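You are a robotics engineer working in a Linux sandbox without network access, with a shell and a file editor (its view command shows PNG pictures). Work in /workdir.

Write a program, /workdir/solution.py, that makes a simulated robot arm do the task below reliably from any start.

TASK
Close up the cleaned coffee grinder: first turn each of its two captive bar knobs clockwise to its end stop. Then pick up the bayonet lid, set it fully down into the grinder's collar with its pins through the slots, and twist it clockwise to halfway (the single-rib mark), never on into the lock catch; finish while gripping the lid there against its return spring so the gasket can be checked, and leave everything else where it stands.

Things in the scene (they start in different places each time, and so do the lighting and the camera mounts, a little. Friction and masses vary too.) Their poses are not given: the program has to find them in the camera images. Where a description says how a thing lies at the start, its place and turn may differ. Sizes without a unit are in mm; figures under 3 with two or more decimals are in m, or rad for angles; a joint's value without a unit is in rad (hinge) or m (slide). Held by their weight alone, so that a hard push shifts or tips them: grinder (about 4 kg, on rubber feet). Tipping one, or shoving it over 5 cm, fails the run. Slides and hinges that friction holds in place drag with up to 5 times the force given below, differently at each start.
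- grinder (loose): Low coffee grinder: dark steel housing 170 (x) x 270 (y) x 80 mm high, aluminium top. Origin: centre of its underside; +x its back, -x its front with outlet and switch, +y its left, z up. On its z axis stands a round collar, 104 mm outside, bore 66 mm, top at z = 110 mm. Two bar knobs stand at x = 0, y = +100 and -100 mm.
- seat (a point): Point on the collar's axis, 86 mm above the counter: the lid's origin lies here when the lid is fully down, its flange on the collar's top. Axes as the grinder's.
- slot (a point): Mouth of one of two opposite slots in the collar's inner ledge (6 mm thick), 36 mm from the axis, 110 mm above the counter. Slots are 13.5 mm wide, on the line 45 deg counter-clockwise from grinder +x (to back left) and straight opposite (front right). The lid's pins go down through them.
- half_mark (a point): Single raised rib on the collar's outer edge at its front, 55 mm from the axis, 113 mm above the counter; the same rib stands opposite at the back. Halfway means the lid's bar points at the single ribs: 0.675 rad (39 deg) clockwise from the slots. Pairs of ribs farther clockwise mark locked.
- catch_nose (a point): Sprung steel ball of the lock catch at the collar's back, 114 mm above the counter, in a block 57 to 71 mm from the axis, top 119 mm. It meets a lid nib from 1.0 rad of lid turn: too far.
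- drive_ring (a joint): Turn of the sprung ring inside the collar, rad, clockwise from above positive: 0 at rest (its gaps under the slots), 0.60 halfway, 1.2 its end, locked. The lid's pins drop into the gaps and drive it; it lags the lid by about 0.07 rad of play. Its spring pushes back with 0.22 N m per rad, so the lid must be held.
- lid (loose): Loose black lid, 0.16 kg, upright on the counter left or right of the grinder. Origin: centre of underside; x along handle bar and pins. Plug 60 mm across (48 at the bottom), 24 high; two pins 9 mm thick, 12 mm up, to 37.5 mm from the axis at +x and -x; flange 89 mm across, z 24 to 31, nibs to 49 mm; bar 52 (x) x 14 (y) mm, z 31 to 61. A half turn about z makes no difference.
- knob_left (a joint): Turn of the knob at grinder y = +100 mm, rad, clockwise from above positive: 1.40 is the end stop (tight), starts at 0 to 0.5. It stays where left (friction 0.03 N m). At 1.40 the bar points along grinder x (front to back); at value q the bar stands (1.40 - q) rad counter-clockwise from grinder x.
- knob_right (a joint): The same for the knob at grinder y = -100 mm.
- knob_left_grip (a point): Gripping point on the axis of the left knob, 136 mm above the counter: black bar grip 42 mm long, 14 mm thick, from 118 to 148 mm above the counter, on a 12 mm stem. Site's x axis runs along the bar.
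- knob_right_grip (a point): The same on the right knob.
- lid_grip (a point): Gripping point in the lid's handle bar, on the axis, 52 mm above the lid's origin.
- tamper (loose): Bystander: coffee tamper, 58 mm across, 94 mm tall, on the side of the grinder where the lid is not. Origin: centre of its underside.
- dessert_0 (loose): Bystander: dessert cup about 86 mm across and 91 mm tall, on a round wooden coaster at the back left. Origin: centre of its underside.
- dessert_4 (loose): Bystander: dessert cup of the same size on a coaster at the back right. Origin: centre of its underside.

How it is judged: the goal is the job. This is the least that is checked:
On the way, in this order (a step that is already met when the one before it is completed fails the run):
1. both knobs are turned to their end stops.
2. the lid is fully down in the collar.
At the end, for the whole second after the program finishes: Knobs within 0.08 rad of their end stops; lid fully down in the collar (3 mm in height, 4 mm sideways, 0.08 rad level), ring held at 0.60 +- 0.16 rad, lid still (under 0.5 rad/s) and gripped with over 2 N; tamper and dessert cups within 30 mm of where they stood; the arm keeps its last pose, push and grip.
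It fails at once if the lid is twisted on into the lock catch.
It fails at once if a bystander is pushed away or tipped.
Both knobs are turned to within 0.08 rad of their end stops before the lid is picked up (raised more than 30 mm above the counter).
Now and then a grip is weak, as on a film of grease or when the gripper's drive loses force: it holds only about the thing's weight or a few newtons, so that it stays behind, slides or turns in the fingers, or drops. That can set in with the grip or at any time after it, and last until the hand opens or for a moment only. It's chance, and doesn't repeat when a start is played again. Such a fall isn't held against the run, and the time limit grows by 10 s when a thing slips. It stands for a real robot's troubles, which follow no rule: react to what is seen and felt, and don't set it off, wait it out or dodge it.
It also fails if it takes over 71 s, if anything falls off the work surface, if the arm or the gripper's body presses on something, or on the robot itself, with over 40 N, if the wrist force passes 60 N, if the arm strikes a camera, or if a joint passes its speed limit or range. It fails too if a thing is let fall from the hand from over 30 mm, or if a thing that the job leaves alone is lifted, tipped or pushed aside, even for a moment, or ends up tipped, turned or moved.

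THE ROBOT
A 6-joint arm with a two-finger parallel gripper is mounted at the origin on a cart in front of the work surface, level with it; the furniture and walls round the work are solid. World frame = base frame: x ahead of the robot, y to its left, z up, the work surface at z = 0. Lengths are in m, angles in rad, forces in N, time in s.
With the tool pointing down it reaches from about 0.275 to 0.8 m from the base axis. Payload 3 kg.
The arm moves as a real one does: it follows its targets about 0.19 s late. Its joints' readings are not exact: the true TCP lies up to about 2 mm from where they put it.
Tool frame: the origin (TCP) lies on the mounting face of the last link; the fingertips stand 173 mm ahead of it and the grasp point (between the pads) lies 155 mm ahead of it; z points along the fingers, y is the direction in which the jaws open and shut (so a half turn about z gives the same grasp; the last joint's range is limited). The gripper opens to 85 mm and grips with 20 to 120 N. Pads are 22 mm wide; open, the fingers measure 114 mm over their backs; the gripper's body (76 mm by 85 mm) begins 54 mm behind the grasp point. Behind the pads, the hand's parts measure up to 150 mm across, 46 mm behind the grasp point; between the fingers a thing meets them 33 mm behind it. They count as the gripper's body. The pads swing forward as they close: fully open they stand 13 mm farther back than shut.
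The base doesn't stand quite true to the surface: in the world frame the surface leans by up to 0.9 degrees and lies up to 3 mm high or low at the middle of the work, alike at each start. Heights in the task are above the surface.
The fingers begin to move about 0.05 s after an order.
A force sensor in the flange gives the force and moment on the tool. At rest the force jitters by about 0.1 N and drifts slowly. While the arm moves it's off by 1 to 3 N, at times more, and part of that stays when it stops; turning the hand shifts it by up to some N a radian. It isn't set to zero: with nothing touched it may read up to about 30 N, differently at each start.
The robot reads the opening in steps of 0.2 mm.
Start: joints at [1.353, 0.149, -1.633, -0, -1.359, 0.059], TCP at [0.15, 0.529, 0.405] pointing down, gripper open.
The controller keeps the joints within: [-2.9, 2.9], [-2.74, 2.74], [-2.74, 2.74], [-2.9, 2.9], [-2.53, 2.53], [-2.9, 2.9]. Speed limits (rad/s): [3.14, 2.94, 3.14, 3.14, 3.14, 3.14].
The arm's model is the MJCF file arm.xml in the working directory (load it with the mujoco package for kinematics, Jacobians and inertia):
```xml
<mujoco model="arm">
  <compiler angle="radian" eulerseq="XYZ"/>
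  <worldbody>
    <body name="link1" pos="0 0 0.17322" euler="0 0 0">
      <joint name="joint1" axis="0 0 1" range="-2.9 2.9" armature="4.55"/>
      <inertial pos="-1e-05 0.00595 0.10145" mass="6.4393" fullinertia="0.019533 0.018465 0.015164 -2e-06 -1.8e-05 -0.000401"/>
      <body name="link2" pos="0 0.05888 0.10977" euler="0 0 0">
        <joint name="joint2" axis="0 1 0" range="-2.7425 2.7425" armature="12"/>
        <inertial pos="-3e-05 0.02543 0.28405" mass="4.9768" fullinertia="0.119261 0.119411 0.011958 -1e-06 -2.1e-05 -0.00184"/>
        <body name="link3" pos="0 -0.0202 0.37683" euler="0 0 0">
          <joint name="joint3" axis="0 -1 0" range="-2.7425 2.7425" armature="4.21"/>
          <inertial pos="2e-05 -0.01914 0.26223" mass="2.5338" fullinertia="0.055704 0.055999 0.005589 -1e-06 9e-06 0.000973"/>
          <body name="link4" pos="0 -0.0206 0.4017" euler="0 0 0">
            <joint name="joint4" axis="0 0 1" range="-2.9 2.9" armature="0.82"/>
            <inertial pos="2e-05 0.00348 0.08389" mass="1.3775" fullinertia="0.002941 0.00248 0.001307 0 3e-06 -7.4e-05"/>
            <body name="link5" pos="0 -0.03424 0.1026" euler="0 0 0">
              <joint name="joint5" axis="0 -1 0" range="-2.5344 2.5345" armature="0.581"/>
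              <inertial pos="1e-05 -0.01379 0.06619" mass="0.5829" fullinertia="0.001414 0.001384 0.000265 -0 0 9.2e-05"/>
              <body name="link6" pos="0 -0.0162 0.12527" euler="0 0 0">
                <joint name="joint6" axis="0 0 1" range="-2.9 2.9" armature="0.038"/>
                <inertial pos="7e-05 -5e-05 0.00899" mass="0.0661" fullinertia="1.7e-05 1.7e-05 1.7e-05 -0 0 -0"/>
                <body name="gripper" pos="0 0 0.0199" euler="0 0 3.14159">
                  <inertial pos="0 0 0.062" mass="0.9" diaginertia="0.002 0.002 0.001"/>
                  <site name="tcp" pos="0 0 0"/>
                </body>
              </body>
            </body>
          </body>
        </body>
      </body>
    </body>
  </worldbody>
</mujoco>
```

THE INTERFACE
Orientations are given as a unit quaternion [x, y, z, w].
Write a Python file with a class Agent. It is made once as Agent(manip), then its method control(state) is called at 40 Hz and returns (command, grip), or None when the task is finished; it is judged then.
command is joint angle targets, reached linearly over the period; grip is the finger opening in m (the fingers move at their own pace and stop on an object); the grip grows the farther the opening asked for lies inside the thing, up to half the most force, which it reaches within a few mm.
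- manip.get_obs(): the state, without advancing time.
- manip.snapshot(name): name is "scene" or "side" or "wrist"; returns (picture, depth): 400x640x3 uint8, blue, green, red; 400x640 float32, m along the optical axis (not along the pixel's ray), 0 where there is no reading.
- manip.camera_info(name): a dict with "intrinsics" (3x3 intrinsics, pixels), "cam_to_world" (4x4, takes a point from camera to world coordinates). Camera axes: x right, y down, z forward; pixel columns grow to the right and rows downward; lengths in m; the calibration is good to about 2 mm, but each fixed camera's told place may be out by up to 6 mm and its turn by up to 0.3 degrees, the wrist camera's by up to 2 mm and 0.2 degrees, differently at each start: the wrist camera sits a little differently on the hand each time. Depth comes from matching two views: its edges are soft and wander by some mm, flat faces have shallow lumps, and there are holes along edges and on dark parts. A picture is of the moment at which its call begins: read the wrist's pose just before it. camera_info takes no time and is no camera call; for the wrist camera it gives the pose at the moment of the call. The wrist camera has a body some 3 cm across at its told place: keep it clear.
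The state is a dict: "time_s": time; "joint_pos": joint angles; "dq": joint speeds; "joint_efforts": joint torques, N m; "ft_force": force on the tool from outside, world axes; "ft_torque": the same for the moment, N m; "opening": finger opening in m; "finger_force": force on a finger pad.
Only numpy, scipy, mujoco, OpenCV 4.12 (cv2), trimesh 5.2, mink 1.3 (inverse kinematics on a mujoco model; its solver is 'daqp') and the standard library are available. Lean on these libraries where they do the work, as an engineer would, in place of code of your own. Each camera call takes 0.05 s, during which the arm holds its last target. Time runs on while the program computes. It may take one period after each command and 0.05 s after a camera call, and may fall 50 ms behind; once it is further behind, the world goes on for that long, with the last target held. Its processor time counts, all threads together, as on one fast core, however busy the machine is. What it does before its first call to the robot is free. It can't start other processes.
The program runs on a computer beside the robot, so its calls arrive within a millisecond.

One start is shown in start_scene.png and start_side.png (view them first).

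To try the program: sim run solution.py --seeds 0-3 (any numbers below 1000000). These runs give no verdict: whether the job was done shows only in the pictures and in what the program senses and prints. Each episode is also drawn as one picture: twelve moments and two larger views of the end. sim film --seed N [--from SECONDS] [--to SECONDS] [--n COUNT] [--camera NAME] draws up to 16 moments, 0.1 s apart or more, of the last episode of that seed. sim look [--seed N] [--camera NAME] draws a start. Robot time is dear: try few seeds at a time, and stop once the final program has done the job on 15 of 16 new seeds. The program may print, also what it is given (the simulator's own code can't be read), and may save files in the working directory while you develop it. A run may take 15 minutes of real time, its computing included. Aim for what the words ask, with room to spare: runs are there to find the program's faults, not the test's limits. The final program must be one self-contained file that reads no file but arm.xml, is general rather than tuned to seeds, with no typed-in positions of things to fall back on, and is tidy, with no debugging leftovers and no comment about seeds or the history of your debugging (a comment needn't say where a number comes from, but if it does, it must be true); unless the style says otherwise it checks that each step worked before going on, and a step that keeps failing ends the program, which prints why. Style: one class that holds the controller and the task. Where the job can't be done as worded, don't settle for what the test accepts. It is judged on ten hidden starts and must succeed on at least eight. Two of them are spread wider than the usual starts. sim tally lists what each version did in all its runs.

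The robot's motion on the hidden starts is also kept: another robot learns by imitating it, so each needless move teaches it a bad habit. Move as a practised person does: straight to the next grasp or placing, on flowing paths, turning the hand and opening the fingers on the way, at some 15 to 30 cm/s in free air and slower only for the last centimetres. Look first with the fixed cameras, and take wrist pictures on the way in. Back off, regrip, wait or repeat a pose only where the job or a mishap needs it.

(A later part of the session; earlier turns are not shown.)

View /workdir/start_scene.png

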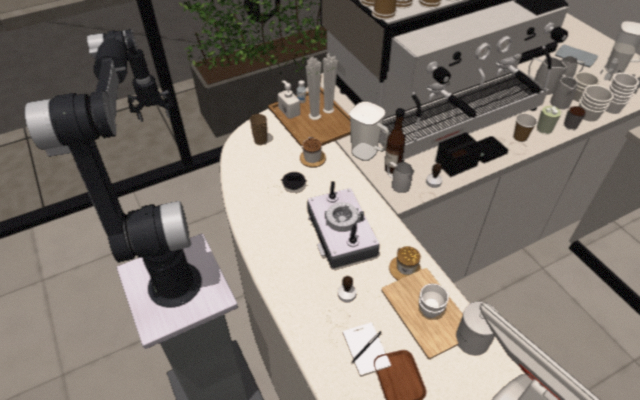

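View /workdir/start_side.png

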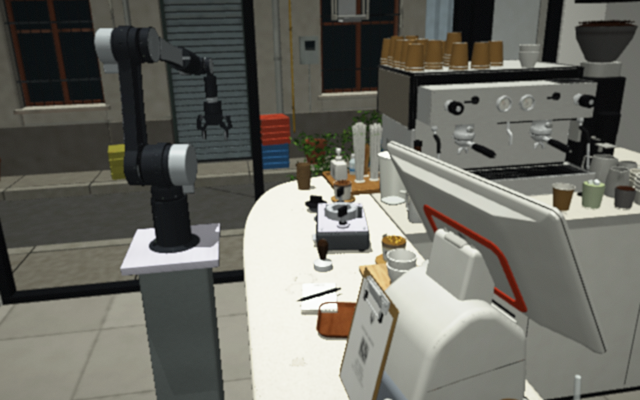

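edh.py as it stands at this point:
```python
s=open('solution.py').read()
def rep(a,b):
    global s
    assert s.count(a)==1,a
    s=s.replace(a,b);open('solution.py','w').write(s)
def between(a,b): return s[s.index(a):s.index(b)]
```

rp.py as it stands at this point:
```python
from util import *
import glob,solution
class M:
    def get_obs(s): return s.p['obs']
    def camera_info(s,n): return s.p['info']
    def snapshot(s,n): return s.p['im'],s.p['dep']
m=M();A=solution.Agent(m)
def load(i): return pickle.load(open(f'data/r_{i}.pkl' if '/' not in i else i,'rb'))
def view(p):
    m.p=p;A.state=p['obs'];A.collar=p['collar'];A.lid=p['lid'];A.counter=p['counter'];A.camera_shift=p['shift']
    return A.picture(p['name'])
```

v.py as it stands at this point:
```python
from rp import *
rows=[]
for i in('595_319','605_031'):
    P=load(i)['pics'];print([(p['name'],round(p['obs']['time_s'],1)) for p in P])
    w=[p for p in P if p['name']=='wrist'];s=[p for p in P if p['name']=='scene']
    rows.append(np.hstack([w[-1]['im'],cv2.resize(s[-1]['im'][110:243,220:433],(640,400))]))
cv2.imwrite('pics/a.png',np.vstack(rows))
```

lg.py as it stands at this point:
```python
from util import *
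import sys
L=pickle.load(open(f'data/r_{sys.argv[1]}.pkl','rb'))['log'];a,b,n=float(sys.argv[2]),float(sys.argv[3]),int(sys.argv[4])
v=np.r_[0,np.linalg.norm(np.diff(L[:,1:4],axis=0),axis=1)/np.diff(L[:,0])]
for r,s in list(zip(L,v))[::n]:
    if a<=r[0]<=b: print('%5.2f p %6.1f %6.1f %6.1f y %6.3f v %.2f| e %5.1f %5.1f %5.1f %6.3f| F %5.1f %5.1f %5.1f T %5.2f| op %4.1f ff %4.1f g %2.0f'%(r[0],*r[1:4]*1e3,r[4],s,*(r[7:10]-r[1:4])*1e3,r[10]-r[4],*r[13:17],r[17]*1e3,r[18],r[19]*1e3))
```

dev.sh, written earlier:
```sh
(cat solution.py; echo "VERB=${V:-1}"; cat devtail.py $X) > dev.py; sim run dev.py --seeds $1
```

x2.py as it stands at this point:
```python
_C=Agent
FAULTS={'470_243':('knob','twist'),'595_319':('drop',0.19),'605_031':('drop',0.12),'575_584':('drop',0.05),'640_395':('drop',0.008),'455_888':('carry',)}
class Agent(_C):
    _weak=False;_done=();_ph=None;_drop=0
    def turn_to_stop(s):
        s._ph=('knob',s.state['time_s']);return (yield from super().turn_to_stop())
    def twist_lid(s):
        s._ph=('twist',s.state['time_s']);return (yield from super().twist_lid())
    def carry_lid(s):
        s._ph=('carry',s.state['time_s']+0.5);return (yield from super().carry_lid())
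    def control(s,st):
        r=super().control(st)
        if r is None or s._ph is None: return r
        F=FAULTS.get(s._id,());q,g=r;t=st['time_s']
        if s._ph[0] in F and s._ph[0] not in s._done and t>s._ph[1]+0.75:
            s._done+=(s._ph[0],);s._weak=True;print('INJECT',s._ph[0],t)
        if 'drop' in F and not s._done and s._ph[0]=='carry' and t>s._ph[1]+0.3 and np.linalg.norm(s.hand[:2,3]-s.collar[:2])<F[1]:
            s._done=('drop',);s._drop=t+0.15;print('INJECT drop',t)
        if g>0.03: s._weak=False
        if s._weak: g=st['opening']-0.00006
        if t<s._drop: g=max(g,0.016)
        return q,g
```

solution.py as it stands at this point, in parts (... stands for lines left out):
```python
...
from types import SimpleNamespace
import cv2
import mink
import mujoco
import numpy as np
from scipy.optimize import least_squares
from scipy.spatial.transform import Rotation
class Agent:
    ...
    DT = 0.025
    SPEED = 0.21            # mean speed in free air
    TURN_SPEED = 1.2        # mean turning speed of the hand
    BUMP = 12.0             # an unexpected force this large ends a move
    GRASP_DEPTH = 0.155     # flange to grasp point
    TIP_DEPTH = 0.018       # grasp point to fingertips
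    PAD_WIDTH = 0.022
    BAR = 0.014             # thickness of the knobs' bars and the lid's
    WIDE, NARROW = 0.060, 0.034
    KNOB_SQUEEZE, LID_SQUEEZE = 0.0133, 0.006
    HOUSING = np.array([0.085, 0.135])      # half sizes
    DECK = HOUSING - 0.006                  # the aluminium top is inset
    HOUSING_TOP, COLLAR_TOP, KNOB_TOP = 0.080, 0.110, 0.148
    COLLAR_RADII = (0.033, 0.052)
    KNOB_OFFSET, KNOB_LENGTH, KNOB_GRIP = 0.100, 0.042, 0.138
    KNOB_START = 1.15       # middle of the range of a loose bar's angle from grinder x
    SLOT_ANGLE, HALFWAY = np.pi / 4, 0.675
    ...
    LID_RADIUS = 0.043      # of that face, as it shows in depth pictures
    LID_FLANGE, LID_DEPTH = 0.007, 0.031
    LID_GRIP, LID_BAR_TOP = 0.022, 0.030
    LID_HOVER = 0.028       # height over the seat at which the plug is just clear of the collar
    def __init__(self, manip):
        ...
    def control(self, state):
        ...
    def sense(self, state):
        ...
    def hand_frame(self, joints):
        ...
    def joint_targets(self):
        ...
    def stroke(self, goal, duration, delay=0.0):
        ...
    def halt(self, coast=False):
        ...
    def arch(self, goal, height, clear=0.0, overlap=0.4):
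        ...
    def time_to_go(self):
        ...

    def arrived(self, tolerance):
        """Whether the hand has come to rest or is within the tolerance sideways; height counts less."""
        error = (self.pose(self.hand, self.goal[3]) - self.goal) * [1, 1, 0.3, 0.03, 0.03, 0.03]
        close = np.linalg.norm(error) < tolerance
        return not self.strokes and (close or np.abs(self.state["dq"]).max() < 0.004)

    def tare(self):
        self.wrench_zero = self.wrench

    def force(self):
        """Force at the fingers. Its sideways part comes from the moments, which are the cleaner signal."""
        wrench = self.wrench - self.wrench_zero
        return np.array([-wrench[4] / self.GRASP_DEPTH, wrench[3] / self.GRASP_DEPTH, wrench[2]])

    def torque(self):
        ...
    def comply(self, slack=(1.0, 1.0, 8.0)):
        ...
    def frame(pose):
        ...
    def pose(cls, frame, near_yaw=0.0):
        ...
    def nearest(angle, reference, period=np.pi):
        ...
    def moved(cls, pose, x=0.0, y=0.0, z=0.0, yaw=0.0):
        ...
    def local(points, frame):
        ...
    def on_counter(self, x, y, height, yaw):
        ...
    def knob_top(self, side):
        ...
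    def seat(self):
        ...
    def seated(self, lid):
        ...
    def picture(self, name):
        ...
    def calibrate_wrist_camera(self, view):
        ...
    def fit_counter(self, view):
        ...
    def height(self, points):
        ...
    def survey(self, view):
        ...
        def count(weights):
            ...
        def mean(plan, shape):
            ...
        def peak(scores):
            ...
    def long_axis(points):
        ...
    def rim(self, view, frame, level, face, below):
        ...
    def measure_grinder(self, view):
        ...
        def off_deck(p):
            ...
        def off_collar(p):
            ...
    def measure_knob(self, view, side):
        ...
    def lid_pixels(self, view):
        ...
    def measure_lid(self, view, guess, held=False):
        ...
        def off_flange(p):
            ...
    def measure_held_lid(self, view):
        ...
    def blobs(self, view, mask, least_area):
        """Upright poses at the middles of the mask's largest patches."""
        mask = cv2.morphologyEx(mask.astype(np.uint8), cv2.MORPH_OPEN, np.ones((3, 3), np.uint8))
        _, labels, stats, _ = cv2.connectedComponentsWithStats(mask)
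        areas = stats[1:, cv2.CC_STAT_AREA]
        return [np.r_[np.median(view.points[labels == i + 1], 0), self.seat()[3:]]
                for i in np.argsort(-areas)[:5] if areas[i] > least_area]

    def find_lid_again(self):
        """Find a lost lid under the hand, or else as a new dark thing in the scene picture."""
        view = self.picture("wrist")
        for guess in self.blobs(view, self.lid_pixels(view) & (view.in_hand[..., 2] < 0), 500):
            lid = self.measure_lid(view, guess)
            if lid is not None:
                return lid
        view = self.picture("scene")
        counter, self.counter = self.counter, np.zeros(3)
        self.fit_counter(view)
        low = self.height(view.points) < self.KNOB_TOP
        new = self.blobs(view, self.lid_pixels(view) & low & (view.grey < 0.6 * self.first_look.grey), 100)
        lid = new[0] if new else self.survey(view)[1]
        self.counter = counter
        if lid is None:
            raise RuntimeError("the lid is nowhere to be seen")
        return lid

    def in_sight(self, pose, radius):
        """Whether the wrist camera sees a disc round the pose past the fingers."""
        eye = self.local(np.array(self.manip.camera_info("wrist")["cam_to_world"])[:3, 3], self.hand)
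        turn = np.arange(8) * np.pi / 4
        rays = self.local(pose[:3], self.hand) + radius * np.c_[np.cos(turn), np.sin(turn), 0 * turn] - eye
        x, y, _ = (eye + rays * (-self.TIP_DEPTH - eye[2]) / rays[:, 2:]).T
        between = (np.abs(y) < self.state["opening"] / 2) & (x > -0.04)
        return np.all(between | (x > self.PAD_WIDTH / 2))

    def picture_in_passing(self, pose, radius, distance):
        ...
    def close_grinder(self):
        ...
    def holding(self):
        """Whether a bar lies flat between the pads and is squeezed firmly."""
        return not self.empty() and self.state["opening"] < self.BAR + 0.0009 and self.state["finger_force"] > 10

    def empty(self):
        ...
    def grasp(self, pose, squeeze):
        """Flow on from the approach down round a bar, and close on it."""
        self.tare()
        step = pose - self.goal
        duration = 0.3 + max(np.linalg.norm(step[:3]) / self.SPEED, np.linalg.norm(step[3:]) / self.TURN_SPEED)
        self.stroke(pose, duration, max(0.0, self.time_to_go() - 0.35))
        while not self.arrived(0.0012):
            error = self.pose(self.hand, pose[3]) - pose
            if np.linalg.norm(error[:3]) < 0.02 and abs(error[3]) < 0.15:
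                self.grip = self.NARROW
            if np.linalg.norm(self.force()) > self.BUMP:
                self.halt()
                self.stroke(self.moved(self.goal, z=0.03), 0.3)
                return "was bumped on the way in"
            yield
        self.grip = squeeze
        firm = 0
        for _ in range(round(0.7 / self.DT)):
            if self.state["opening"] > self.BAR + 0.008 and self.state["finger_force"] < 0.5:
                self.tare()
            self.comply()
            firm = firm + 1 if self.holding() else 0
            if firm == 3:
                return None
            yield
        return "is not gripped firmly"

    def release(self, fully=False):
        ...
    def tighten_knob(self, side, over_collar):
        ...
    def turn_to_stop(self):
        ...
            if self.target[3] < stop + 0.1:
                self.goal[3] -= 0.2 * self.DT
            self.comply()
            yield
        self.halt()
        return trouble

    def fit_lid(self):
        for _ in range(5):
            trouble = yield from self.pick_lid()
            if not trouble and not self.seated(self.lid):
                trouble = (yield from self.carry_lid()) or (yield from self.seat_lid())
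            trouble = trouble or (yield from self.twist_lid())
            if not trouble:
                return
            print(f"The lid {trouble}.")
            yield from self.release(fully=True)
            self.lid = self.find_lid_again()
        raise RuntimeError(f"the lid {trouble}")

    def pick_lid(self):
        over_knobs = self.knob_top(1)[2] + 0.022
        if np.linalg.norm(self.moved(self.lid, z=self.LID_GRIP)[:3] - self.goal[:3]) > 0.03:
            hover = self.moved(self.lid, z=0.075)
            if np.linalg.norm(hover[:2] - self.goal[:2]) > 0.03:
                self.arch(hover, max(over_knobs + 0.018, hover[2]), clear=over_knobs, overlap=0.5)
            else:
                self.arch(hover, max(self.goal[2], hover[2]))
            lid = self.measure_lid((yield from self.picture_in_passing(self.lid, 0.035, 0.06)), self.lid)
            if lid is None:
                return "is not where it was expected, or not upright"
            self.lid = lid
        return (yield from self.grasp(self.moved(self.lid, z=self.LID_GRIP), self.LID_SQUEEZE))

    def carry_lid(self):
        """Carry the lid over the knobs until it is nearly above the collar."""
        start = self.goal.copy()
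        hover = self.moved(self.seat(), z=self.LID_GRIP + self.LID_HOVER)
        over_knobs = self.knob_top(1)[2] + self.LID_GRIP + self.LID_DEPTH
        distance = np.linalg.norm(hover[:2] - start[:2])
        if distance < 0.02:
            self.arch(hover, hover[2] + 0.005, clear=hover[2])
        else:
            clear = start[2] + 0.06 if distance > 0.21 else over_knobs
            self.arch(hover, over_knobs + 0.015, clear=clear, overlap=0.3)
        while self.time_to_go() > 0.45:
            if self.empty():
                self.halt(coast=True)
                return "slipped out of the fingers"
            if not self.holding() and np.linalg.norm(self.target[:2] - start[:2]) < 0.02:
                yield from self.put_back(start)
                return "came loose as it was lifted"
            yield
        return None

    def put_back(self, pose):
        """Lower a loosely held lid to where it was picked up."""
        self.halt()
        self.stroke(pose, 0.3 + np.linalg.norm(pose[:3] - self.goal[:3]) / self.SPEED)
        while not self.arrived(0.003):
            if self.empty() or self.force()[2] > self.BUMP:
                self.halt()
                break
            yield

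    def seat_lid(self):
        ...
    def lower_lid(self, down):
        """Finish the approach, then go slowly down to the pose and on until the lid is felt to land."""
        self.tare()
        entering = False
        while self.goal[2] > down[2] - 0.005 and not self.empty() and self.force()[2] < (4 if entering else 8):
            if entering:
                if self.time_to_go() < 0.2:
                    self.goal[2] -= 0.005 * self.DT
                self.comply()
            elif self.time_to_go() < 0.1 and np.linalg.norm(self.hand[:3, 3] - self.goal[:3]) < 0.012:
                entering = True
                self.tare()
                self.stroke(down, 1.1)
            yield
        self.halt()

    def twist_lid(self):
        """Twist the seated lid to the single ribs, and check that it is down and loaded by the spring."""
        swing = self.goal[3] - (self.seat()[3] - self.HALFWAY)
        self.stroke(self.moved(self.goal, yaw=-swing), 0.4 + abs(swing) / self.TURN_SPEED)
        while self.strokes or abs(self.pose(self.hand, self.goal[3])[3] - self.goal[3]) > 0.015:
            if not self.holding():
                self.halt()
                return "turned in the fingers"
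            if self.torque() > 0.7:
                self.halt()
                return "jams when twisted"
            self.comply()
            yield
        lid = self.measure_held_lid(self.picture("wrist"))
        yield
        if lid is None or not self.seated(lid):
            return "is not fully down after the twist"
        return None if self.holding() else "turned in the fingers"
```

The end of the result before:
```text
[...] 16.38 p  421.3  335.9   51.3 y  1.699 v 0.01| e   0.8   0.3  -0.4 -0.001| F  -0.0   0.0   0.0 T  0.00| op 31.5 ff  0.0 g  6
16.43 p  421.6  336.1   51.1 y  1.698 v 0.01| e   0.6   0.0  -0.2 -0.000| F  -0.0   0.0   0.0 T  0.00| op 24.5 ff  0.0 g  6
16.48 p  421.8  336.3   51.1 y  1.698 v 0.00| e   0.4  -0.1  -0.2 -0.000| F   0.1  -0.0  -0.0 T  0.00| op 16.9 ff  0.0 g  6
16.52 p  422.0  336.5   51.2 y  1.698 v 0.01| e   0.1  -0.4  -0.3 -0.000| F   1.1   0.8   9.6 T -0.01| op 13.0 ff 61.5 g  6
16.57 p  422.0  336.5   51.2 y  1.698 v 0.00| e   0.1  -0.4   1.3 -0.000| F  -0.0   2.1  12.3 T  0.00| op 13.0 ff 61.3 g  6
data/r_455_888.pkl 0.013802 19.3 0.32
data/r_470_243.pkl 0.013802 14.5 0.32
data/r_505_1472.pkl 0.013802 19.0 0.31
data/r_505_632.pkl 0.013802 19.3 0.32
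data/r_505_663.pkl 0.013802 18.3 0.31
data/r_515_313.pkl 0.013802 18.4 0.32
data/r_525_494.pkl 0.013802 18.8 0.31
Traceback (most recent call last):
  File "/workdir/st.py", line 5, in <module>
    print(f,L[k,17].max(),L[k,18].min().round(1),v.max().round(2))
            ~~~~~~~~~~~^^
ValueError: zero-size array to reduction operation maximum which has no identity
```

```bash
cd /workdir; python - <<'E'
from edh import *
rep('''        return not self.empty() and self.state["opening"] < self.BAR + 0.0009 and self.state["finger_force"] > 10
''','''        least = 40 if self.grip == self.LID_SQUEEZE else 10
        return not self.empty() and self.state["opening"] < self.BAR + 0.0007 and self.state["finger_force"] > least
''')
rep("np.linalg.norm(self.target[:2] - start[:2]) < 0.02:","np.linalg.norm(self.target[:2] - start[:2]) < distance / 8:")
E
cat > v.py <<'E'
from rp import *
# torque bias against yaw: free-air carry compared with the twist
for f in sorted(glob.glob('data/r_*')):
    L=load(f)['log'];k=np.where((L[:,19]==0.006))[0]
    if len(k)==0 or L[-1,18]<30: continue
    W=L[-55:];y=W[0,4]-W[:,4]
    print(f,[round(float(np.interp(a,y+np.arange(55)*1e-4,W[:,16])),2) for a in (0,0.02,0.05,0.1,0.2,0.3,0.4,0.5,0.6,0.66)])
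E
python v.py; V=0 bash dev.sh 20-27 | grep -v -e drawn -e held.\\[ -e 'stop None' -e 'seat_lid None'
```

```text
data/r_455_888.pkl [-0.0, 0.08, 0.1, 0.13, 0.18, 0.17, 0.22, 0.23, 0.22, 0.21]
data/r_470_243.pkl [0.02, 0.11, 0.12, 0.11, 0.13, 0.07, 0.05, 0.02, -0.07, -0.12]
data/r_505_1472.pkl [0.01, 0.11, 0.15, 0.17, 0.23, 0.26, 0.3, 0.33, 0.29, 0.3]
data/r_505_632.pkl [0.01, 0.1, 0.12, 0.14, 0.17, 0.16, 0.18, 0.17, 0.15, 0.12]
data/r_505_663.pkl [-0.01, 0.11, 0.11, 0.14, 0.18, 0.17, 0.2, 0.19, 0.16, 0.16]
data/r_515_313.pkl [0.01, 0.1, 0.11, 0.12, 0.13, 0.11, 0.11, 0.12, 0.11, 0.09]
data/r_525_494.pkl [-0.0, 0.12, 0.13, 0.16, 0.2, 0.22, 0.25, 0.28, 0.26, 0.26]
data/r_535_158.pkl [-0.0, 0.08, 0.09, 0.11, 0.14, 0.15, 0.17, 0.19, 0.17, 0.17]
data/r_575_584.pkl [0.0, 0.09, 0.11, 0.14, 0.18, 0.22, 0.27, 0.31, 0.33, 0.33]
data/r_600_499.pkl [0.01, 0.11, 0.14, 0.17, 0.27, 0.33, 0.43, 0.5, 0.56, 0.61]
data/r_630_574.pkl [0.01, 0.08, 0.09, 0.08, 0.1, 0.08, 0.07, 0.08, 0.06, 0.07]
data/r_630_604.pkl [-0.0, 0.07, 0.08, 0.11, 0.13, 0.14, 0.18, 0.21, 0.2, 0.21]
data/r_630_735.pkl [-0.01, 0.09, 0.11, 0.12, 0.16, 0.16, 0.2, 0.2, 0.19, 0.2]
data/r_640_395.pkl [0.0, 0.06, 0.05, 0.04, 0.0, -0.05, -0.1, -0.15, -0.2, -0.25]
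data/r_660_045.pkl [0.0, 0.06, 0.06, 0.08, 0.11, 0.13, 0.16, 0.19, 0.2, 0.22]
data/r_660_240.pkl [0.01, 0.07, 0.08, 0.1, 0.12, 0.12, 0.12, 0.14, 0.1, 0.11]
seed 20: ran (21.05 s, 0.17 s of it while the program computed)
  peaks (forces smoothed over 0.04 s; joint_speed as a share of its limit): {'wrist_N': 20.34, 'joint_speed': 0.5}
  printed:
    19.70 twist_lid None rel [-0.0002 -0.0006  0.0297  0.1179] F [-1.8  5.1 12.1] T 0.40 op 0.0130 ff 62
    Both knobs are at their stops and the lid is seated and held at halfway.
    data/r_520_1263.pkl [ 0.0005 -0.0005  0.    ]
seed 21: ran (20.11 s, 0.18 s of it while the program computed)
  peaks (forces smoothed over 0.04 s; joint_speed as a share of its limit): {'wrist_N': 23.02, 'joint_speed': 0.53}
  printed:
    18.76 twist_lid None rel [ 0.0004 -0.      0.0301  0.1186] F [-1.   2.7  9.9] T 0.44 op 0.0128 ff 61
    Both knobs are at their stops and the lid is seated and held at halfway.
    data/r_545_755.pkl [-0.0003 -0.0005  0.    ]
seed 22: ran (19.12 s, 0.17 s of it while the program computed)
  peaks (forces smoothed over 0.04 s; joint_speed as a share of its limit): {'wrist_N': 25.68, 'joint_speed': 0.49}
  printed:
    17.77 twist_lid None rel [-0.     -0.0005  0.03    0.1192] F [-2.4  2.8  9. ] T -0.07 op 0.0130 ff 62
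    Both knobs are at their stops and the lid is seated and held at halfway.
    data/r_565_478.pkl [ 0.0012 -0.0003  0.    ]
seed 23: ran (17.67 s, 0.17 s of it while the program computed)
  peaks (forces smoothed over 0.04 s; joint_speed as a share of its limit): {'wrist_N': 16.84, 'joint_speed': 0.63}
  printed:
    16.32 twist_lid None rel [-0.     -0.      0.0308  0.1192] F [ 0.4 -3.2 11.4] T 0.48 op 0.0128 ff 60
    Both knobs are at their stops and the lid is seated and held at halfway.
    data/r_540_1530.pkl [ 0.0008 -0.0002  0.    ]
seed 24: ran (17.87 s, 0.17 s of it while the program computed)
  peaks (forces smoothed over 0.04 s; joint_speed as a share of its limit): {'wrist_N': 19.59, 'joint_speed': 0.62}
  printed:
    16.52 twist_lid None rel [-0.     -0.0003  0.0306  0.1196] F [-0.5 -5.1  8.3] T 0.24 op 0.0128 ff 62
    Both knobs are at their stops and the lid is seated and held at halfway.
    data/r_590_192.pkl [-0.0011 -0.002   0.    ]
seed 25: ran (19.47 s, 0.17 s of it while the program computed)
  peaks (forces smoothed over 0.04 s; joint_speed as a share of its limit): {'wrist_N': 16.96, 'joint_speed': 0.64}
  printed:
    18.12 twist_lid None rel [-0.0004 -0.0006  0.0305  0.1168] F [-1.2 -6.1  8.2] T 0.30 op 0.0130 ff 60
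    Both knobs are at their stops and the lid is seated and held at halfway.
    data/r_585_122.pkl [ 0.0013 -0.0015  0.    ]
seed 26: ran (20.9 s, 0.17 s of it while the program computed)
  peaks (forces smoothed over 0.04 s; joint_speed as a share of its limit): {'wrist_N': 13.05, 'joint_speed': 0.48}
  printed:
    19.55 twist_lid None rel [-0.0008 -0.0012  0.0298  0.119 ] F [-3.7  6.4 10.1] T 0.18 op 0.0130 ff 62
    Both knobs are at their stops and the lid is seated and held at halfway.
    data/r_470_637.pkl [ 0.0021 -0.0008  0.    ]
seed 27: ran (18.68 s, 0.18 s of it while the program computed)
  peaks (forces smoothed over 0.04 s; joint_speed as a share of its limit): {'wrist_N': 27.83, 'joint_speed': 0.47}
  printed:
    17.33 twist_lid None rel [-0.0005 -0.0006  0.0298  0.1187] F [-3.7  3.4 12. ] T 0.23 op 0.0130 ff 62
    Both knobs are at their stops and the lid is seated and held at halfway.
    data/r_535_327.pkl [0.0003 0.0006 0.    ]
8 run
```

```bash
cd /workdir; python - <<'E'
from edh import *
rep('''    def tare(self):
        self.wrench_zero = self.wrench
''','''    def tare(self, share=1.0):
        """Zero the force sensor. A small share each period follows its drift but lets contacts show."""
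        self.wrench_zero = self.wrench_zero + share * (self.wrench - self.wrench_zero)
''')
rep('''                return "was bumped on the way in"
''','''                return "was bumped on the way in"
            self.tare(0.05)
''')
rep('''        while self.goal[2] > down[2] - 0.005 and not self.empty() and self.force()[2] < (4 if entering else 8):
''','''        while self.goal[2] > down[2] - 0.005 and not self.empty():
            if self.force()[2] > (4 if self.hand[2, 3] < down[2] + 0.002 else 7):
                break
''')
rep('''and check that it is down and loaded by the spring."""''','''and see that it is still down and held."""''')
rep('''        while self.strokes or abs(self.pose''','''        drag = self.torque()
        while self.strokes or abs(self.pose''')
rep('''            if self.torque() > 0.7:
''','''            drag += 0.12 * (self.torque() - drag)
            if self.torque() > drag + 0.4:
''')
rep(between("    def find_lid_again(","    def in_sight("),'''    def lid_below_hand(self):
        """Pose of the lid if a wrist picture shows it bar up, or None."""
        view = self.picture("wrist")
        for guess in self.blobs(view, self.lid_pixels(view) & (view.in_hand[..., 2] < 0), 500):
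            lid = self.measure_lid(view, guess)
            if lid is not None:
                return lid
        return None

    def lid_in_scene(self):
        """Rough pose of a lid that has strayed: a new dark thing in the scene picture, or None."""
        view = self.picture("scene")
        counter = self.counter
        self.fit_counter(view)
        new = (view.grey < 0.6 * self.first_look.grey) & (self.height(view.points) < self.KNOB_TOP)
        places = self.blobs(view, self.lid_pixels(view) & new, 60)
        lid = places[0] if places else self.survey(view)[1]
        self.counter = counter
        return lid

''')
rep(between("    def fit_lid(","    def carry_lid("),'''    def fit_lid(self):
        trouble = yield from self.approach_lid()
        for _ in range(6):
            if trouble:
                print(f"The lid {trouble}.")
                yield from self.release(fully=True)
                yield from self.find_lid_again()
            trouble = yield from self.grasp(self.moved(self.lid, z=self.LID_GRIP), self.LID_SQUEEZE)
            if not trouble and not self.seated(self.lid):
                trouble = (yield from self.carry_lid()) or (yield from self.seat_lid())
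            trouble = trouble or (yield from self.twist_lid())
            if not trouble:
                return
        raise RuntimeError(f"the lid {trouble}")

    def approach_lid(self):
        """Head for a point above the lid and measure the lid on the way in."""
        hover = self.moved(self.lid, z=0.075)
        over_knobs = self.knob_top(1)[2] + 0.022
        if np.linalg.norm(hover[:2] - self.goal[:2]) > 0.05:
            self.arch(hover, max(over_knobs + 0.018, hover[2]), clear=over_knobs, overlap=0.5)
        else:
            self.arch(hover, max(self.goal[2], hover[2]), clear=hover[2] - 0.02)
        lid = self.measure_lid((yield from self.picture_in_passing(self.lid, 0.035, 0.06)), self.lid)
        if lid is None:
            return "did not show on the way in"
        self.lid = lid
        return None

    def find_lid_again(self):
        """Find where the lid has come to rest, and bring the hand over it unless it is there already."""
        last = None
        for look in range(12):
            lid = self.lid_below_hand()
            if lid is not None:
                standing = abs(self.height(lid[:3]) - self.LID_DEPTH) < 0.003 and np.hypot(*lid[4:]) < 0.05
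                if standing or self.seated(lid) or (last is not None and np.linalg.norm((lid - last)[:3]) < 0.002):
                    self.lid = lid
                    overhead = np.hypot(*self.local(self.hand[:3, 3], self.frame(lid))[:2]) < 0.02
                    if overhead or not (yield from self.approach_lid()):
                        return
            elif look in (3, 7):
                place = self.lid_in_scene()
                if place is not None and np.linalg.norm(place[:3] - self.goal[:3]) > 0.09:
                    self.lid = place
                    yield from self.approach_lid()
            last = lid
            until = self.state["time_s"] + 0.4
            while self.state["time_s"] < until or not self.arrived(0.003):
                yield
        raise RuntimeError("the lid is overturned or out of sight")

''')
rep("""            self.arch(hover, hover[2] + 0.005, clear=hover[2])
""","""            clear = max(hover[2], start[2] + 0.015)
            self.arch(hover, clear + 0.005, clear=clear)
""")
E
cat > x2.py <<'E'
_C=Agent
FAULTS={'470_243':('knob','twist'),'595_319':('drop',0.214),'605_031':('drop',0.3),'575_584':('drop',0.05),'640_395':('drop',0.03),'455_888':('drop',0.03)}
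class Agent(_C):
    _weak=False;_done=();_ph=None;_drop=0
    def turn_to_stop(s):
        s._ph=('knob',s.state['time_s']);return (yield from super().turn_to_stop())
    def twist_lid(s):
        s._ph=('twist',s.state['time_s']);return (yield from super().twist_lid())
    def carry_lid(s):
        s._ph=('carry',s.state['time_s']+0.2);return (yield from super().carry_lid())
    def control(s,st):
        r=super().control(st)
        if r is None or s._ph is None: return r
        F=FAULTS.get(s._id,());q,g=r;t=st['time_s']
        if s._ph[0] in F and s._ph[0] not in s._done and t>s._ph[1]+0.75:
            s._done+=(s._ph[0],);s._weak=True;print('INJECT',s._ph[0],t)
        if 'drop' in F and not s._done and s._ph[0]=='carry' and t>s._ph[1]+0.2 and np.linalg.norm(s.hand[:2,3]-s.collar[:2])<F[1]+(0.1 if F[1]==0.214 else 0):
            s._done=('drop',);s._drop=t+0.1;print('INJECT drop',t)
        if g>0.03: s._weak=False
        if s._weak: g=0.0155
        if t<s._drop: g=max(g,0.015)
        return q,g
E
X=x2.py V=1 bash dev.sh 5,7,8,9,10,11 | awk '/^seed/{p=0;print;next} /peaks/{print} /INJECT/{p=1} p'
```

```text
seed 5: ran (23.23 s, 0.18 s of it while the program computed)
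  peaks (forces smoothed over 0.04 s; joint_speed as a share of its limit): {'wrist_N': 19.66, 'joint_speed': 0.5}
    INJECT knob 5.0583
    5.13 turn_to_stop slipped in the fingers rel [ 0.0013 -0.0991  0.0288  0.4811] F [  6.1 -11.8   9.4] T -0.14 op 0.0150 ff 3
    The right knob slipped in the fingers.
    5.48 measure_knob [ 0.4614 -0.0187  0.1479  0.3325 -0.0101  0.0044]  0ms
    6.08 grasp None rel [ 0.0005 -0.1003  0.027   0.4653] F [-1.1  3.4  6.6] T -0.04 op 0.0138 ff 20
    7.01 turn_to_stop None rel [ 0.0005 -0.1003  0.027  -0.0055] F [-0.2  2.1  7.6] T 0.08 op 0.0138 ff 22
    8.01 measure_grinder True [ 0.4736  0.0802  0.1088 -0.124  -0.0092  0.0044] 15ms
    8.31 measure_knob [ 0.4854  0.1796  0.1458  1.2743 -0.0092  0.0044]  0ms
    9.58 grasp None rel [-0.0006  0.0999  0.0284  1.3982] F [-3.6  5.6  7.9] T -0.08 op 0.0138 ff 21
    11.28 turn_to_stop None rel [-0.0008  0.1001  0.0284 -0.0079] F [ 4.3 -4.3 12.2] T -0.22 op 0.0138 ff 20
    12.51 measure_lid [ 0.4129  0.3566  0.0273 -0.197  -0.0045  0.0064]  11ms
    13.98 grasp None rel [-0.0939  0.2677 -0.0568 -0.0728] F [0.  1.5 7.7] T 0.00 op 0.0130 ff 60
    15.58 measure_lid [ 0.4639  0.1322  0.1885  0.5099 -0.0012  0.0094]  24ms
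       held [  0.7  -0.1 -22.7  -0.    0.6  -0.3] [  23.6   46.6   73.1 -151.4    9.4   -1. ]
    17.28 measure_lid [ 0.4742  0.0805  0.1158  0.6615 -0.0123  0.0047]  16ms
       held [  1.3  -0.2 -22.7   0.   -2.2   2. ] [ 0.6 -0.2  0.1  0.1 -2.2  2.2]
    17.28 seat_lid None rel [-0.0005 -0.0005  0.0297  0.7855] F [-0.6  1.   5. ] T -0.01 op 0.0130 ff 60
    INJECT twist 18.0583
    18.13 twist_lid turned in the fingers rel [-0.0004 -0.0005  0.0295  0.2629] F [2.4 0.2 6.4] T -0.10 op 0.0148 ff 0
    The lid turned in the fingers.
    18.48 measure_lid [ 0.474   0.0796  0.1161  0.4625 -0.0131  0.    ]  15ms
    19.51 grasp None rel [ 0.0007 -0.0015  0.0291  0.5837] F [0.8 1.9 3.7] T 0.06 op 0.0130 ff 62
    19.68 twist_lid turned in the fingers rel [ 0.0006 -0.0016  0.0291  0.5811] F [-1.1  1.7  3. ] T 0.06 op 0.0136 ff 29
    The lid turned in the fingers.
    20.06 measure_lid [ 0.4737  0.0798  0.1161  0.5047 -0.007   0.007 ]  15ms
    20.78 grasp None rel [-0.0012 -0.0004  0.0278  0.6314] F [-0.2 -0.3 -0.7] T 0.02 op 0.0130 ff 62
    21.81 measure_lid [ 0.4752  0.0799  0.1173  0.0006 -0.0067  0.0001]  11ms
       held [  1.8  -0.3 -20.5  -0.1   0.7  -7.2] [   1.    -1.3    1.5 -660.8   -0.6   -5. ]
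    21.88 twist_lid None rel [-0.0001 -0.0002  0.029   0.1179] F [ 4.   2.3 -3.2] T -0.16 op 0.0130 ff 61
    Both knobs are at their stops and the lid is seated and held at halfway.
    data/r_470_243.pkl [-0.0008 -0.      0.    ]
seed 7: ran (20.9 s, 0.17 s of it while the program computed)
  peaks (forces smoothed over 0.04 s; joint_speed as a share of its limit): {'wrist_N': 18.68, 'joint_speed': 0.53}
    INJECT drop 13.3
    The lid came loose as it was lifted.
    13.93 measure_lid [ 0.395   0.1853  0.0304 -0.3638 -0.0062  0.0084]  16ms
    15.20 grasp None rel [-0.2108  0.1117 -0.0565 -0.2911] F [-1.8  0.2 15.5] T 0.02 op 0.0130 ff 62
    16.60 measure_lid [ 0.5519  0.0909  0.1894  0.4713 -0.0052  0.0037]  15ms
       held [  0.5  -0.2 -22.8  -0.   -3.7  -3. ] [ -15.7   53.5   72.9 -242.     2.    -5.7]
    18.30 measure_lid [ 0.5988  0.0601  0.1165  0.7133 -0.0108 -0.0017]  19ms
       held [  1.   -0.2 -22.8  -0.1  -5.7  -6.1] [ 0.5 -0.2 -0.  -0.  -5.7 -6.1]
    18.30 seat_lid None rel [-0.0003 -0.0003  0.0298  0.7854] F [-0.9  1.1  5.1] T -0.00 op 0.0130 ff 61
    19.48 measure_lid [ 0.5992  0.0594  0.1163  0.0522 -0.0136 -0.009 ]  20ms
       held [  1.   -0.2 -23.   -0.2  -3.8 -15.1] [   0.4   -1.    -0.2 -661.2  -12.6   -9.8]
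    19.55 twist_lid None rel [-0.0001 -0.0003  0.0298  0.1193] F [-1.8 -1.1 10.3] T 0.13 op 0.0130 ff 61
    Both knobs are at their stops and the lid is seated and held at halfway.
    data/r_595_319.pkl [ 0.0007 -0.001   0.    ]
seed 8: ran (23.51 s, 0.18 s of it while the program computed)
  peaks (forces smoothed over 0.04 s; joint_speed as a share of its limit): {'wrist_N': 27.47, 'joint_speed': 0.48}
    INJECT drop 15.7083
    The lid slipped out of the fingers.
    16.43 measure_lid None  12ms
    16.43 measure_lid None  7ms
    16.83 measure_lid None  11ms
    16.83 measure_lid None  7ms
    16.83 measure_lid None  8ms
    17.23 measure_lid None  7ms
    17.23 measure_lid None  7ms
    17.23 measure_lid None  12ms
    17.63 measure_lid None  7ms
    17.63 measure_lid None  8ms
    17.63 measure_lid None  7ms
    18.48 measure_lid None  16ms
    18.96 measure_lid None  15ms
    18.96 measure_lid None  12ms
    18.96 measure_lid None  11ms
    18.96 measure_lid None  8ms
    19.36 measure_lid None  16ms
    19.36 measure_lid None  7ms
    19.36 measure_lid None  8ms
    19.36 measure_lid None  3ms
    19.76 measure_lid None  8ms
    19.76 measure_lid None  12ms
    19.76 measure_lid None  11ms
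    20.16 measure_lid None  11ms
    20.16 measure_lid None  7ms
    20.16 measure_lid None  7ms
    20.56 measure_lid None  11ms
    20.56 measure_lid None  12ms
    20.56 measure_lid None  7ms
    20.96 measure_lid [ 0.3875 -0.0051  0.0371 -0.2375 -0.0051 -0.6788]  14ms
    21.36 measure_lid None  11ms
    21.36 measure_lid None  11ms
    21.36 measure_lid None  7ms
    21.76 measure_lid None  16ms
    21.76 measure_lid None  7ms
    21.76 measure_lid None  4ms
    Giving up: the lid is overturned or out of sight.
    data/r_605_031.pkl [ 0.0009 -0.0011  0.    ]
seed 9: ran (20.54 s, 0.14 s of it while the program computed)
  peaks (forces smoothed over 0.04 s; joint_speed as a share of its limit): {'wrist_N': 17.76, 'joint_speed': 0.62}
    INJECT drop 13.7917
    13.99 seat_lid slipped out of the fingers rel [-0.014  -0.0155  0.0941  0.8102] F [-0.1  0.1  2.4] T 0.01 op 0.0091 ff 0
    The lid slipped out of the fingers.
    14.42 measure_lid [ 0.5842 -0.0736  0.1266  1.322  -0.2185  0.0227]  16ms
    14.82 measure_lid [ 0.5844 -0.0737  0.1267  1.3202 -0.2152  0.0318]  16ms
    14.82 measure_lid [ 0.5844 -0.0738  0.1266  1.3179 -0.2111  0.0304]  16ms
    16.09 grasp None rel [0.0001 0.0054 0.0388 1.1437] F [-0.5  0.6  3.6] T 0.00 op 0.0130 ff 61
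    16.39 measure_lid [ 0.5837 -0.0721  0.1271  1.3211 -0.2091  0.0346]  12ms
       held [  2.   -0.2 -22.9  -0.    0.5  -2.8] [  0.9   3.5  10.  360.1 -89.3 181.8]
    17.97 measure_lid [ 0.5866 -0.0749  0.1174  0.9561 -0.0049  0.0022]  28ms
       held [  2.3  -0.3 -22.9  -0.    2.4  -3.8] [ 0.4 -0.5  0.2 -0.2  1.9 -4. ]
    17.97 seat_lid None rel [-0.0012 -0.0015  0.0301  0.7852] F [-0.9  0.9  5.9] T 0.06 op 0.0130 ff 62
    19.12 measure_lid [ 0.5876 -0.0761  0.1174  0.2936 -0.0042  0.0053]  15ms
       held [  2.3  -0.2 -22.8   0.    6.    2. ] [  -0.    -1.9    0.2 -662.7    4.9   -2.8]
    19.19 twist_lid None rel [-0.0009 -0.0015  0.0301  0.1162] F [-0.1  5.4 12. ] T 0.42 op 0.0130 ff 62
    Both knobs are at their stops and the lid is seated and held at halfway.
    data/r_575_584.pkl [0.0006 0.0002 0.    ]
seed 10: ran (18.08 s, 0.18 s of it while the program computed)
  peaks (forces smoothed over 0.04 s; joint_speed as a share of its limit): {'wrist_N': 14.59, 'joint_speed': 0.61}
    INJECT drop 13.9083
    14.11 seat_lid slipped out of the fingers rel [ 0.0019 -0.0039  0.0796  0.7709] F [-0.2  0.3  1.5] T 0.15 op 0.0091 ff 0
    The lid slipped out of the fingers.
    14.53 measure_lid [ 0.6406 -0.0399  0.1154  0.5834 -0.0077  0.0045]  11ms
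    15.51 grasp None rel [ 0.0004 -0.0026  0.0305  0.7865] F [0.7 1.5 2.9] T -0.02 op 0.0130 ff 63
    16.66 measure_lid [ 0.6418 -0.0403  0.1151 -0.0795 -0.0048  0.0033]  15ms
       held [  0.7  -0.1 -23.1   0.    2.6   0.9] [  -0.9   -2.7    0.3 -660.8    1.2   -3.8]
    16.73 twist_lid None rel [ 0.0005 -0.0025  0.0304  0.118 ] F [-0.6  4.7 10.2] T -0.20 op 0.0130 ff 64
    Both knobs are at their stops and the lid is seated and held at halfway.
    data/r_640_395.pkl [ 0.0019 -0.0017  0.    ]
seed 11: ran (20.2 s, 0.17 s of it while the program computed)
  peaks (forces smoothed over 0.04 s; joint_speed as a share of its limit): {'wrist_N': 23.74, 'joint_speed': 0.5}
    INJECT drop 15.6
    15.80 seat_lid slipped out of the fingers rel [-0.0024  0.0047  0.0897  0.7981] F [-0.   0.1  3. ] T 0.00 op 0.0091 ff 0
    The lid slipped out of the fingers.
    16.25 measure_lid [ 0.4631 -0.1145  0.1179  0.5818 -0.0196 -0.0019]  15ms
    17.52 grasp None rel [-0.0022  0.0006  0.0299  0.8596] F [0.5 2.4 7.6] T -0.00 op 0.0130 ff 61
    18.77 measure_lid [ 0.4641 -0.1156  0.1179 -0.1541 -0.0233  0.0009]  15ms
       held [  0.7   0.  -22.6   0.1  -2.1   3.5] [  -0.9    0.4    0.5 -661.8  -11.4    1.9]
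    18.85 twist_lid None rel [-0.0019 -0.0005  0.03    0.1191] F [-2.4 -2.4  9.2] T 0.18 op 0.0130 ff 61
    Both knobs are at their stops and the lid is seated and held at halfway.
    data/r_455_888.pkl [0.0023 0.0001 0.    ]
seed 5 drawn, picture: /workdir/pics/film_57_5.png
seed 7 drawn, picture: /workdir/pics/film_57_7.png
seed 8 drawn, picture: /workdir/pics/film_57_8.png
seed 9 drawn, picture: /workdir/pics/film_57_9.png
seed 10 drawn, picture: /workdir/pics/film_57_10.png
seed 11 drawn, picture: /workdir/pics/film_57_11.png
```

View /workdir/pics/film_57_8.png

```bash
cd /workdir; cp data/r_605_031.pkl data/drop/b_605.pkl; python lg.py 605_031 15.5 22 10; cat > v.py <<'E'
from rp import *
for i in range(8):
    d=pickle.load(open(f'data/s{i}.pkl','rb'))
    for n in('scene','side'):
        info,im,dep=d[n]
        v=view(dict(name=n,obs=d['st'],info=info,im=im,dep=dep,collar=None,lid=None,counter=np.zeros(3),shift=np.zeros(3)));A.fit_counter(v);print(i,n,*[x if x is None else x[:4] for x in A.survey(v)])
for f in sorted(glob.glob('data/r_*')):
    P=load(f)['pics']
    if len(P)<7 or P[-1]['obs']['opening']>0.02: continue
    o=[]
    for j in(1,5,-1):
        v=view(P[j])
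        if j==1: A.fit_counter(v);l=A.survey(v)[1];w=np.median(v.grey[v.valid&(abs(A.height(v.points))<0.005)&(v.points[...,0]>0.2)&(np.linalg.norm(v.points[...,:2],axis=-1)<.85)]);l0=l
        else: l=A.measure_lid(v,A.lid) if j==5 else A.measure_held_lid(v);w=np.percentile(v.grey,85)
        if j==5:dy=l-l0
        k=v.valid&(np.linalg.norm(v.points-l[:3],axis=-1)<0.036)
        o.append(np.percentile(v.grey[k],[50,90])/w)
    print(f,np.round(o,2).ravel(),dy[[0,1,3]].round(3))
E
python v.py
```

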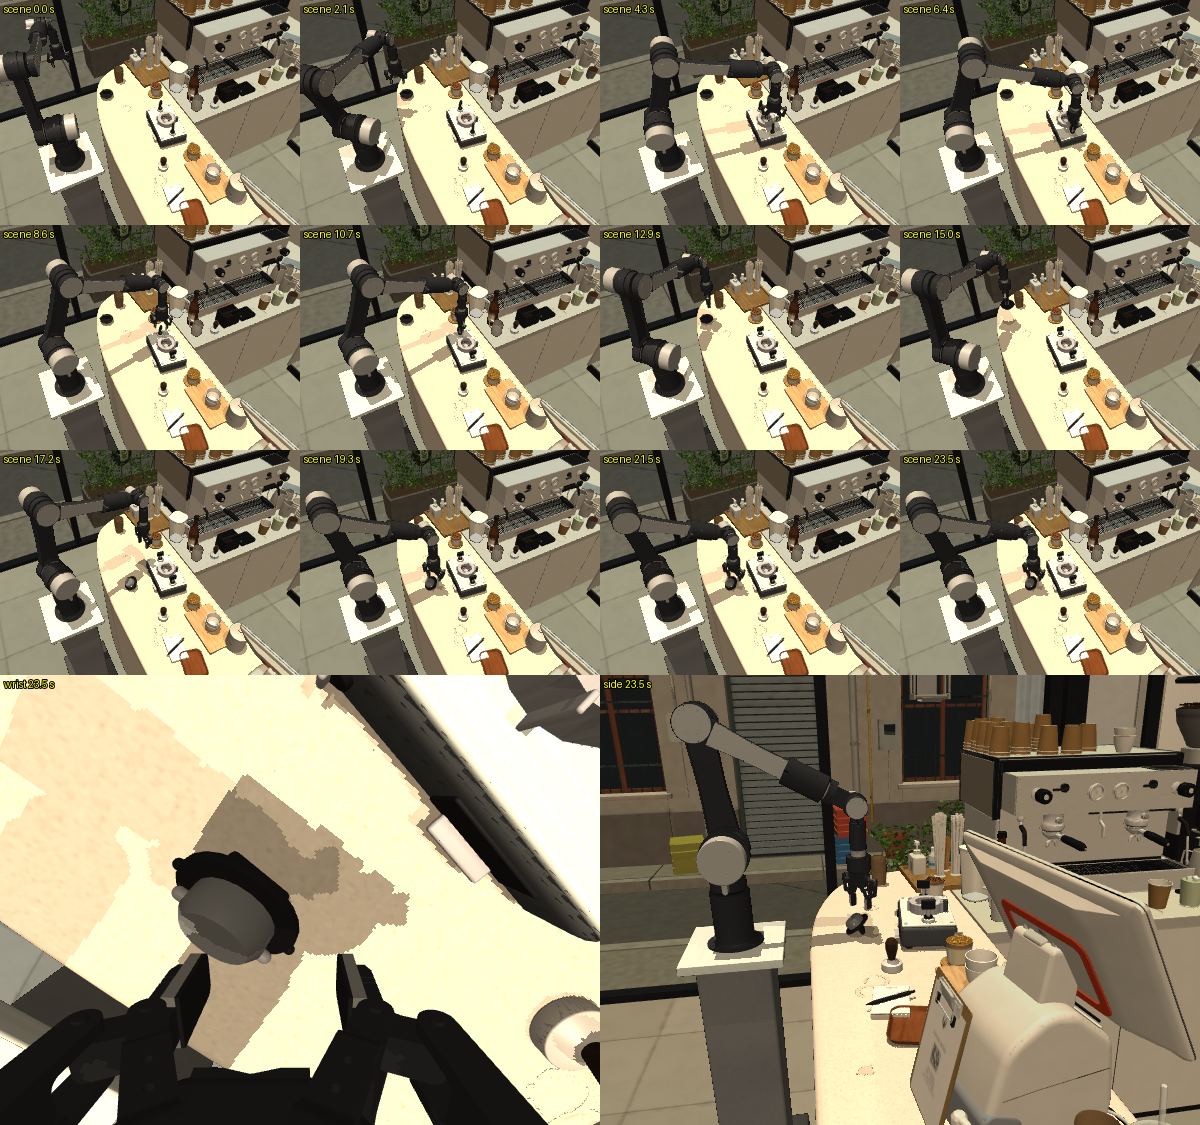

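```text
15.73 p  472.6  203.1  211.9 y -0.026 v 0.30| e  31.0 -61.6   2.9  0.147| F   0.2   0.0  -1.5 T -0.03| op 13.0 ff 59.8 g  6
15.98 p  506.3  135.5  212.9 y  0.161 v 0.29| e  17.8 -34.5   1.8  0.074| F   0.2  -0.4  -1.3 T -0.02| op  8.4 ff  0.0 g 60
16.23 p  520.2  107.7  212.4 y  0.228 v 0.03| e   3.9  -6.7   2.4  0.006| F   0.1  -0.3  -0.2 T -0.01| op 45.5 ff  0.0 g 60
16.53 p  523.3  102.7  214.4 y  0.235 v 0.01| e   0.8  -1.6   0.4 -0.001| F   0.1  -0.1  -0.3 T -0.03| op 59.9 ff  0.0 g 60
16.78 p  523.9  101.3  214.6 y  0.234 v 0.00| e   0.2  -0.3   0.1  0.000| F   0.1  -0.1  -0.1 T -0.03| op 59.9 ff  0.0 g 60
17.08 p  524.1  101.1  214.7 y  0.234 v 0.00| e   0.0  -0.0   0.0  0.000| F   0.1  -0.0  -0.2 T -0.03| op 59.9 ff  0.0 g 60
17.38 p  524.1  101.0  214.7 y  0.234 v 0.00| e   0.0   0.0   0.0  0.000| F   0.0  -0.1  -0.3 T -0.02| op 59.9 ff  0.0 g 60
17.63 p  524.1  101.0  214.7 y  0.234 v 0.00| e  -0.2  -0.2  -0.0  0.001| F   0.0  -0.1  -0.3 T -0.02| op 59.9 ff  0.0 g 60
17.98 p  520.4   95.7  213.1 y  0.258 v 0.12| e -33.0 -33.1  -6.3  0.098| F   0.7   0.2   0.1 T -0.03| op 59.9 ff  0.0 g 60
18.23 p  479.2   53.7  203.7 y  0.388 v 0.27| e -38.8 -40.3 -10.6  0.123| F   0.1  -0.0  -0.1 T -0.02| op 59.9 ff  0.0 g 60
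18.48 p  434.2    5.4  184.1 y  0.538 v 0.28| e -30.2 -30.0 -39.6  0.094| F  -0.1  -0.1   0.7 T -0.01| op 59.9 ff  0.0 g 60
18.78 p  402.7  -28.1  133.8 y  0.640 v 0.18| e  -6.9  -5.0 -23.6  0.019| F  -0.2  -0.1  -0.6 T -0.01| op 59.9 ff  0.0 g 60
19.08 p  397.2  -32.9  112.9 y  0.658 v 0.02| e  -1.3  -0.2  -2.6  0.001| F   0.0  -0.0  -0.1 T  0.00| op 59.9 ff  0.0 g 60
19.33 p  396.3  -33.0  111.0 y  0.659 v 0.00| e  -0.5  -0.1  -0.8 -0.000| F   0.0  -0.1  -0.0 T  0.00| op 59.9 ff  0.0 g 60
19.63 p  396.0  -33.1  110.4 y  0.659 v 0.00| e  -0.1  -0.0  -0.1 -0.000| F   0.0  -0.1   0.3 T -0.00| op 59.9 ff  0.0 g 60
19.93 p  395.9  -33.1  110.3 y  0.659 v 0.00| e  -0.0  -0.0  -0.0 -0.000| F  -0.0  -0.1   0.2 T -0.00| op 59.9 ff  0.0 g 60
20.28 p  395.9  -33.1  110.3 y  0.659 v 0.00| e  -0.0  -0.0  -0.0 -0.000| F   0.1  -0.1   0.2 T -0.00| op 59.9 ff  0.0 g 60
20.53 p  395.9  -33.1  110.3 y  0.659 v 0.00| e   0.0   0.0  -0.0 -0.000| F   0.0  -0.1   0.1 T -0.00| op 59.9 ff  0.0 g 60
20.83 p  395.9  -33.1  110.3 y  0.659 v 0.00| e   0.0   0.0   0.0 -0.000| F   0.0  -0.1   0.1 T -0.00| op 59.9 ff  0.0 g 60
21.13 p  395.9  -33.1  110.2 y  0.659 v 0.00| e   0.0   0.0   0.0 -0.000| F   0.0  -0.0   0.2 T -0.00| op 59.9 ff  0.0 g 60
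21.43 p  395.9  -33.1  110.3 y  0.659 v 0.00| e   0.0   0.0   0.0 -0.000| F   0.0  -0.1   0.2 T -0.01| op 59.9 ff  0.0 g 60
21.68 p  395.9  -33.1  110.3 y  0.659 v 0.00| e   0.0   0.0   0.0 -0.000| F   0.0  -0.0   0.1 T -0.00| op 59.9 ff  0.0 g 60
21.98 p  395.9  -33.1  110.3 y  0.659 v 0.00| e   0.0   0.0   0.0 -0.000| F   0.0  -0.1   0.2 T -0.00| op 59.9 ff  0.0 g 60
0 scene [ 0.63    0.085   0.1194 -0.3   ] [0.47   0.27   0.0392 0.2642]
0 side [ 0.63    0.08    0.1078 -0.3   ] [0.475  0.28   0.0281 1.0538]
1 scene [ 0.54  -0.035  0.113  0.24 ] [ 0.415   0.35    0.0295 -0.2121]
1 side [ 0.545  -0.035   0.1046  0.24  ] [0.42   0.345  0.0195 1.0254]
2 scene [0.655  0.085  0.1133 0.    ] [ 0.455  -0.255   0.0355  0.568 ]
2 side [0.665  0.085  0.1133 0.    ] [ 0.46   -0.245   0.0367  0.5411]
3 scene [0.56   0.035  0.1031 0.06  ] [ 0.385  -0.27    0.0278  1.3523]
3 side [0.56   0.03   0.1019 0.    ] [ 0.385  -0.265   0.0266  1.2392]
4 scene [ 0.6     0.      0.1156 -0.3   ] [0.42   0.395  0.0318 0.2484]
4 side [ 0.61    0.      0.1093 -0.24  ] [0.425  0.395  0.0279 0.5454]
5 scene [ 0.47    0.085   0.1093 -0.12  ] [ 0.41    0.36    0.0263 -0.4878]
5 side [ 0.47    0.095   0.1124 -0.12  ] [0.405  0.375  0.0314 0.6654]
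6 scene [ 0.63   -0.04    0.1121 -0.12  ] [ 0.44   -0.165   0.0328  1.4251]
6 side [ 0.64   -0.04    0.1106 -0.12  ] [ 0.44   -0.155   0.031   1.3938]
7 scene [ 0.595  0.075  0.105 -0.06 ] [ 0.41    0.205   0.0246 -0.2837]
7 side [ 0.585   0.06    0.1098 -0.12  ] [0.405  0.2    0.0283 1.9783]
data/r_455_888.pkl [0.16 0.19 0.17 0.2  0.17 0.2 ] [ 0.011 -0.002  0.067]
data/r_470_243.pkl [0.13 0.16 0.17 0.2  0.13 0.22] [ 0.003 -0.005  0.375]
data/r_470_637.pkl [0.15 0.34 0.18 0.38 0.14 0.17] [ 0.004 -0.013 -0.113]
data/r_505_1472.pkl [0.15 0.17 0.19 0.22 0.17 0.2 ] [ 0.002 -0.012  0.208]
data/r_505_632.pkl [0.24 0.27 0.14 0.27 0.12 0.14] [-0.007 -0.004  0.012]
data/r_505_663.pkl [0.15 0.17 0.31 0.35 0.21 0.25] [-0.001 -0.01   0.051]
data/r_515_313.pkl [0.14 0.39 0.21 0.3  0.18 0.22] [-0.002 -0.006  0.244]
data/r_520_1263.pkl [0.13 0.16 0.27 0.29 0.21 0.25] [-0.004 -0.     0.232]
data/r_525_494.pkl [0.13 0.15 0.23 0.27 0.14 0.24] [ 0.013 -0.004 -0.213]
data/r_535_158.pkl [0.13 0.18 0.21 0.27 0.18 0.25] [-0.002 -0.001  0.202]
data/r_535_327.pkl [0.13 0.16 0.13 0.18 0.14 0.19] [-0.001 -0.01  -0.029]
data/r_540_1530.pkl [0.27 0.31 0.2  0.23 0.16 0.2 ] [ 0.001 -0.009 -0.004]
data/r_545_755.pkl [0.14 0.34 0.14 0.21 0.17 0.22] [ 0.001 -0.008  0.026]
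data/r_565_478.pkl [0.29 0.32 0.2  0.26 0.11 0.15] [ 0.007 -0.008 -0.31 ]
data/r_575_584.pkl [0.14 0.16 0.3  0.33 0.25 0.3 ] [ 0.002 -0.011 -0.047]
data/r_585_122.pkl [0.11 0.16 0.15 0.19 0.17 0.2 ] [ 0.004 -0.    -0.016]
data/r_590_192.pkl [0.14 0.16 0.18 0.22 0.15 0.19] [ 0.004 -0.006 -0.051]
data/r_595_319.pkl [0.28 0.3  0.14 0.19 0.11 0.15] [ 0.002 -0.008  0.071]
data/r_600_499.pkl [0.11 0.13 0.18 0.22 0.12 0.21] [-0.     0.002 -0.135]
data/r_630_574.pkl [0.32 0.33 0.14 0.18 0.17 0.2 ] [-0.003 -0.009  0.002]
data/r_630_604.pkl [0.32 0.35 0.14 0.21 0.13 0.21] [ 0.002 -0.002 -0.08 ]
data/r_630_735.pkl [0.4  0.41 0.37 0.41 0.19 0.3 ] [ 0.    -0.01   0.069]
data/r_640_395.pkl [0.34 0.35 0.2  0.26 0.13 0.23] [ 0.    -0.007 -0.045]
data/r_660_045.pkl [0.26 0.3  0.14 0.19 0.18 0.22] [ 0.006 -0.011  0.007]
data/r_660_240.pkl [0.15 0.18 0.33 0.37 0.21 0.29] [ 0.003 -0.002  0.012]
```

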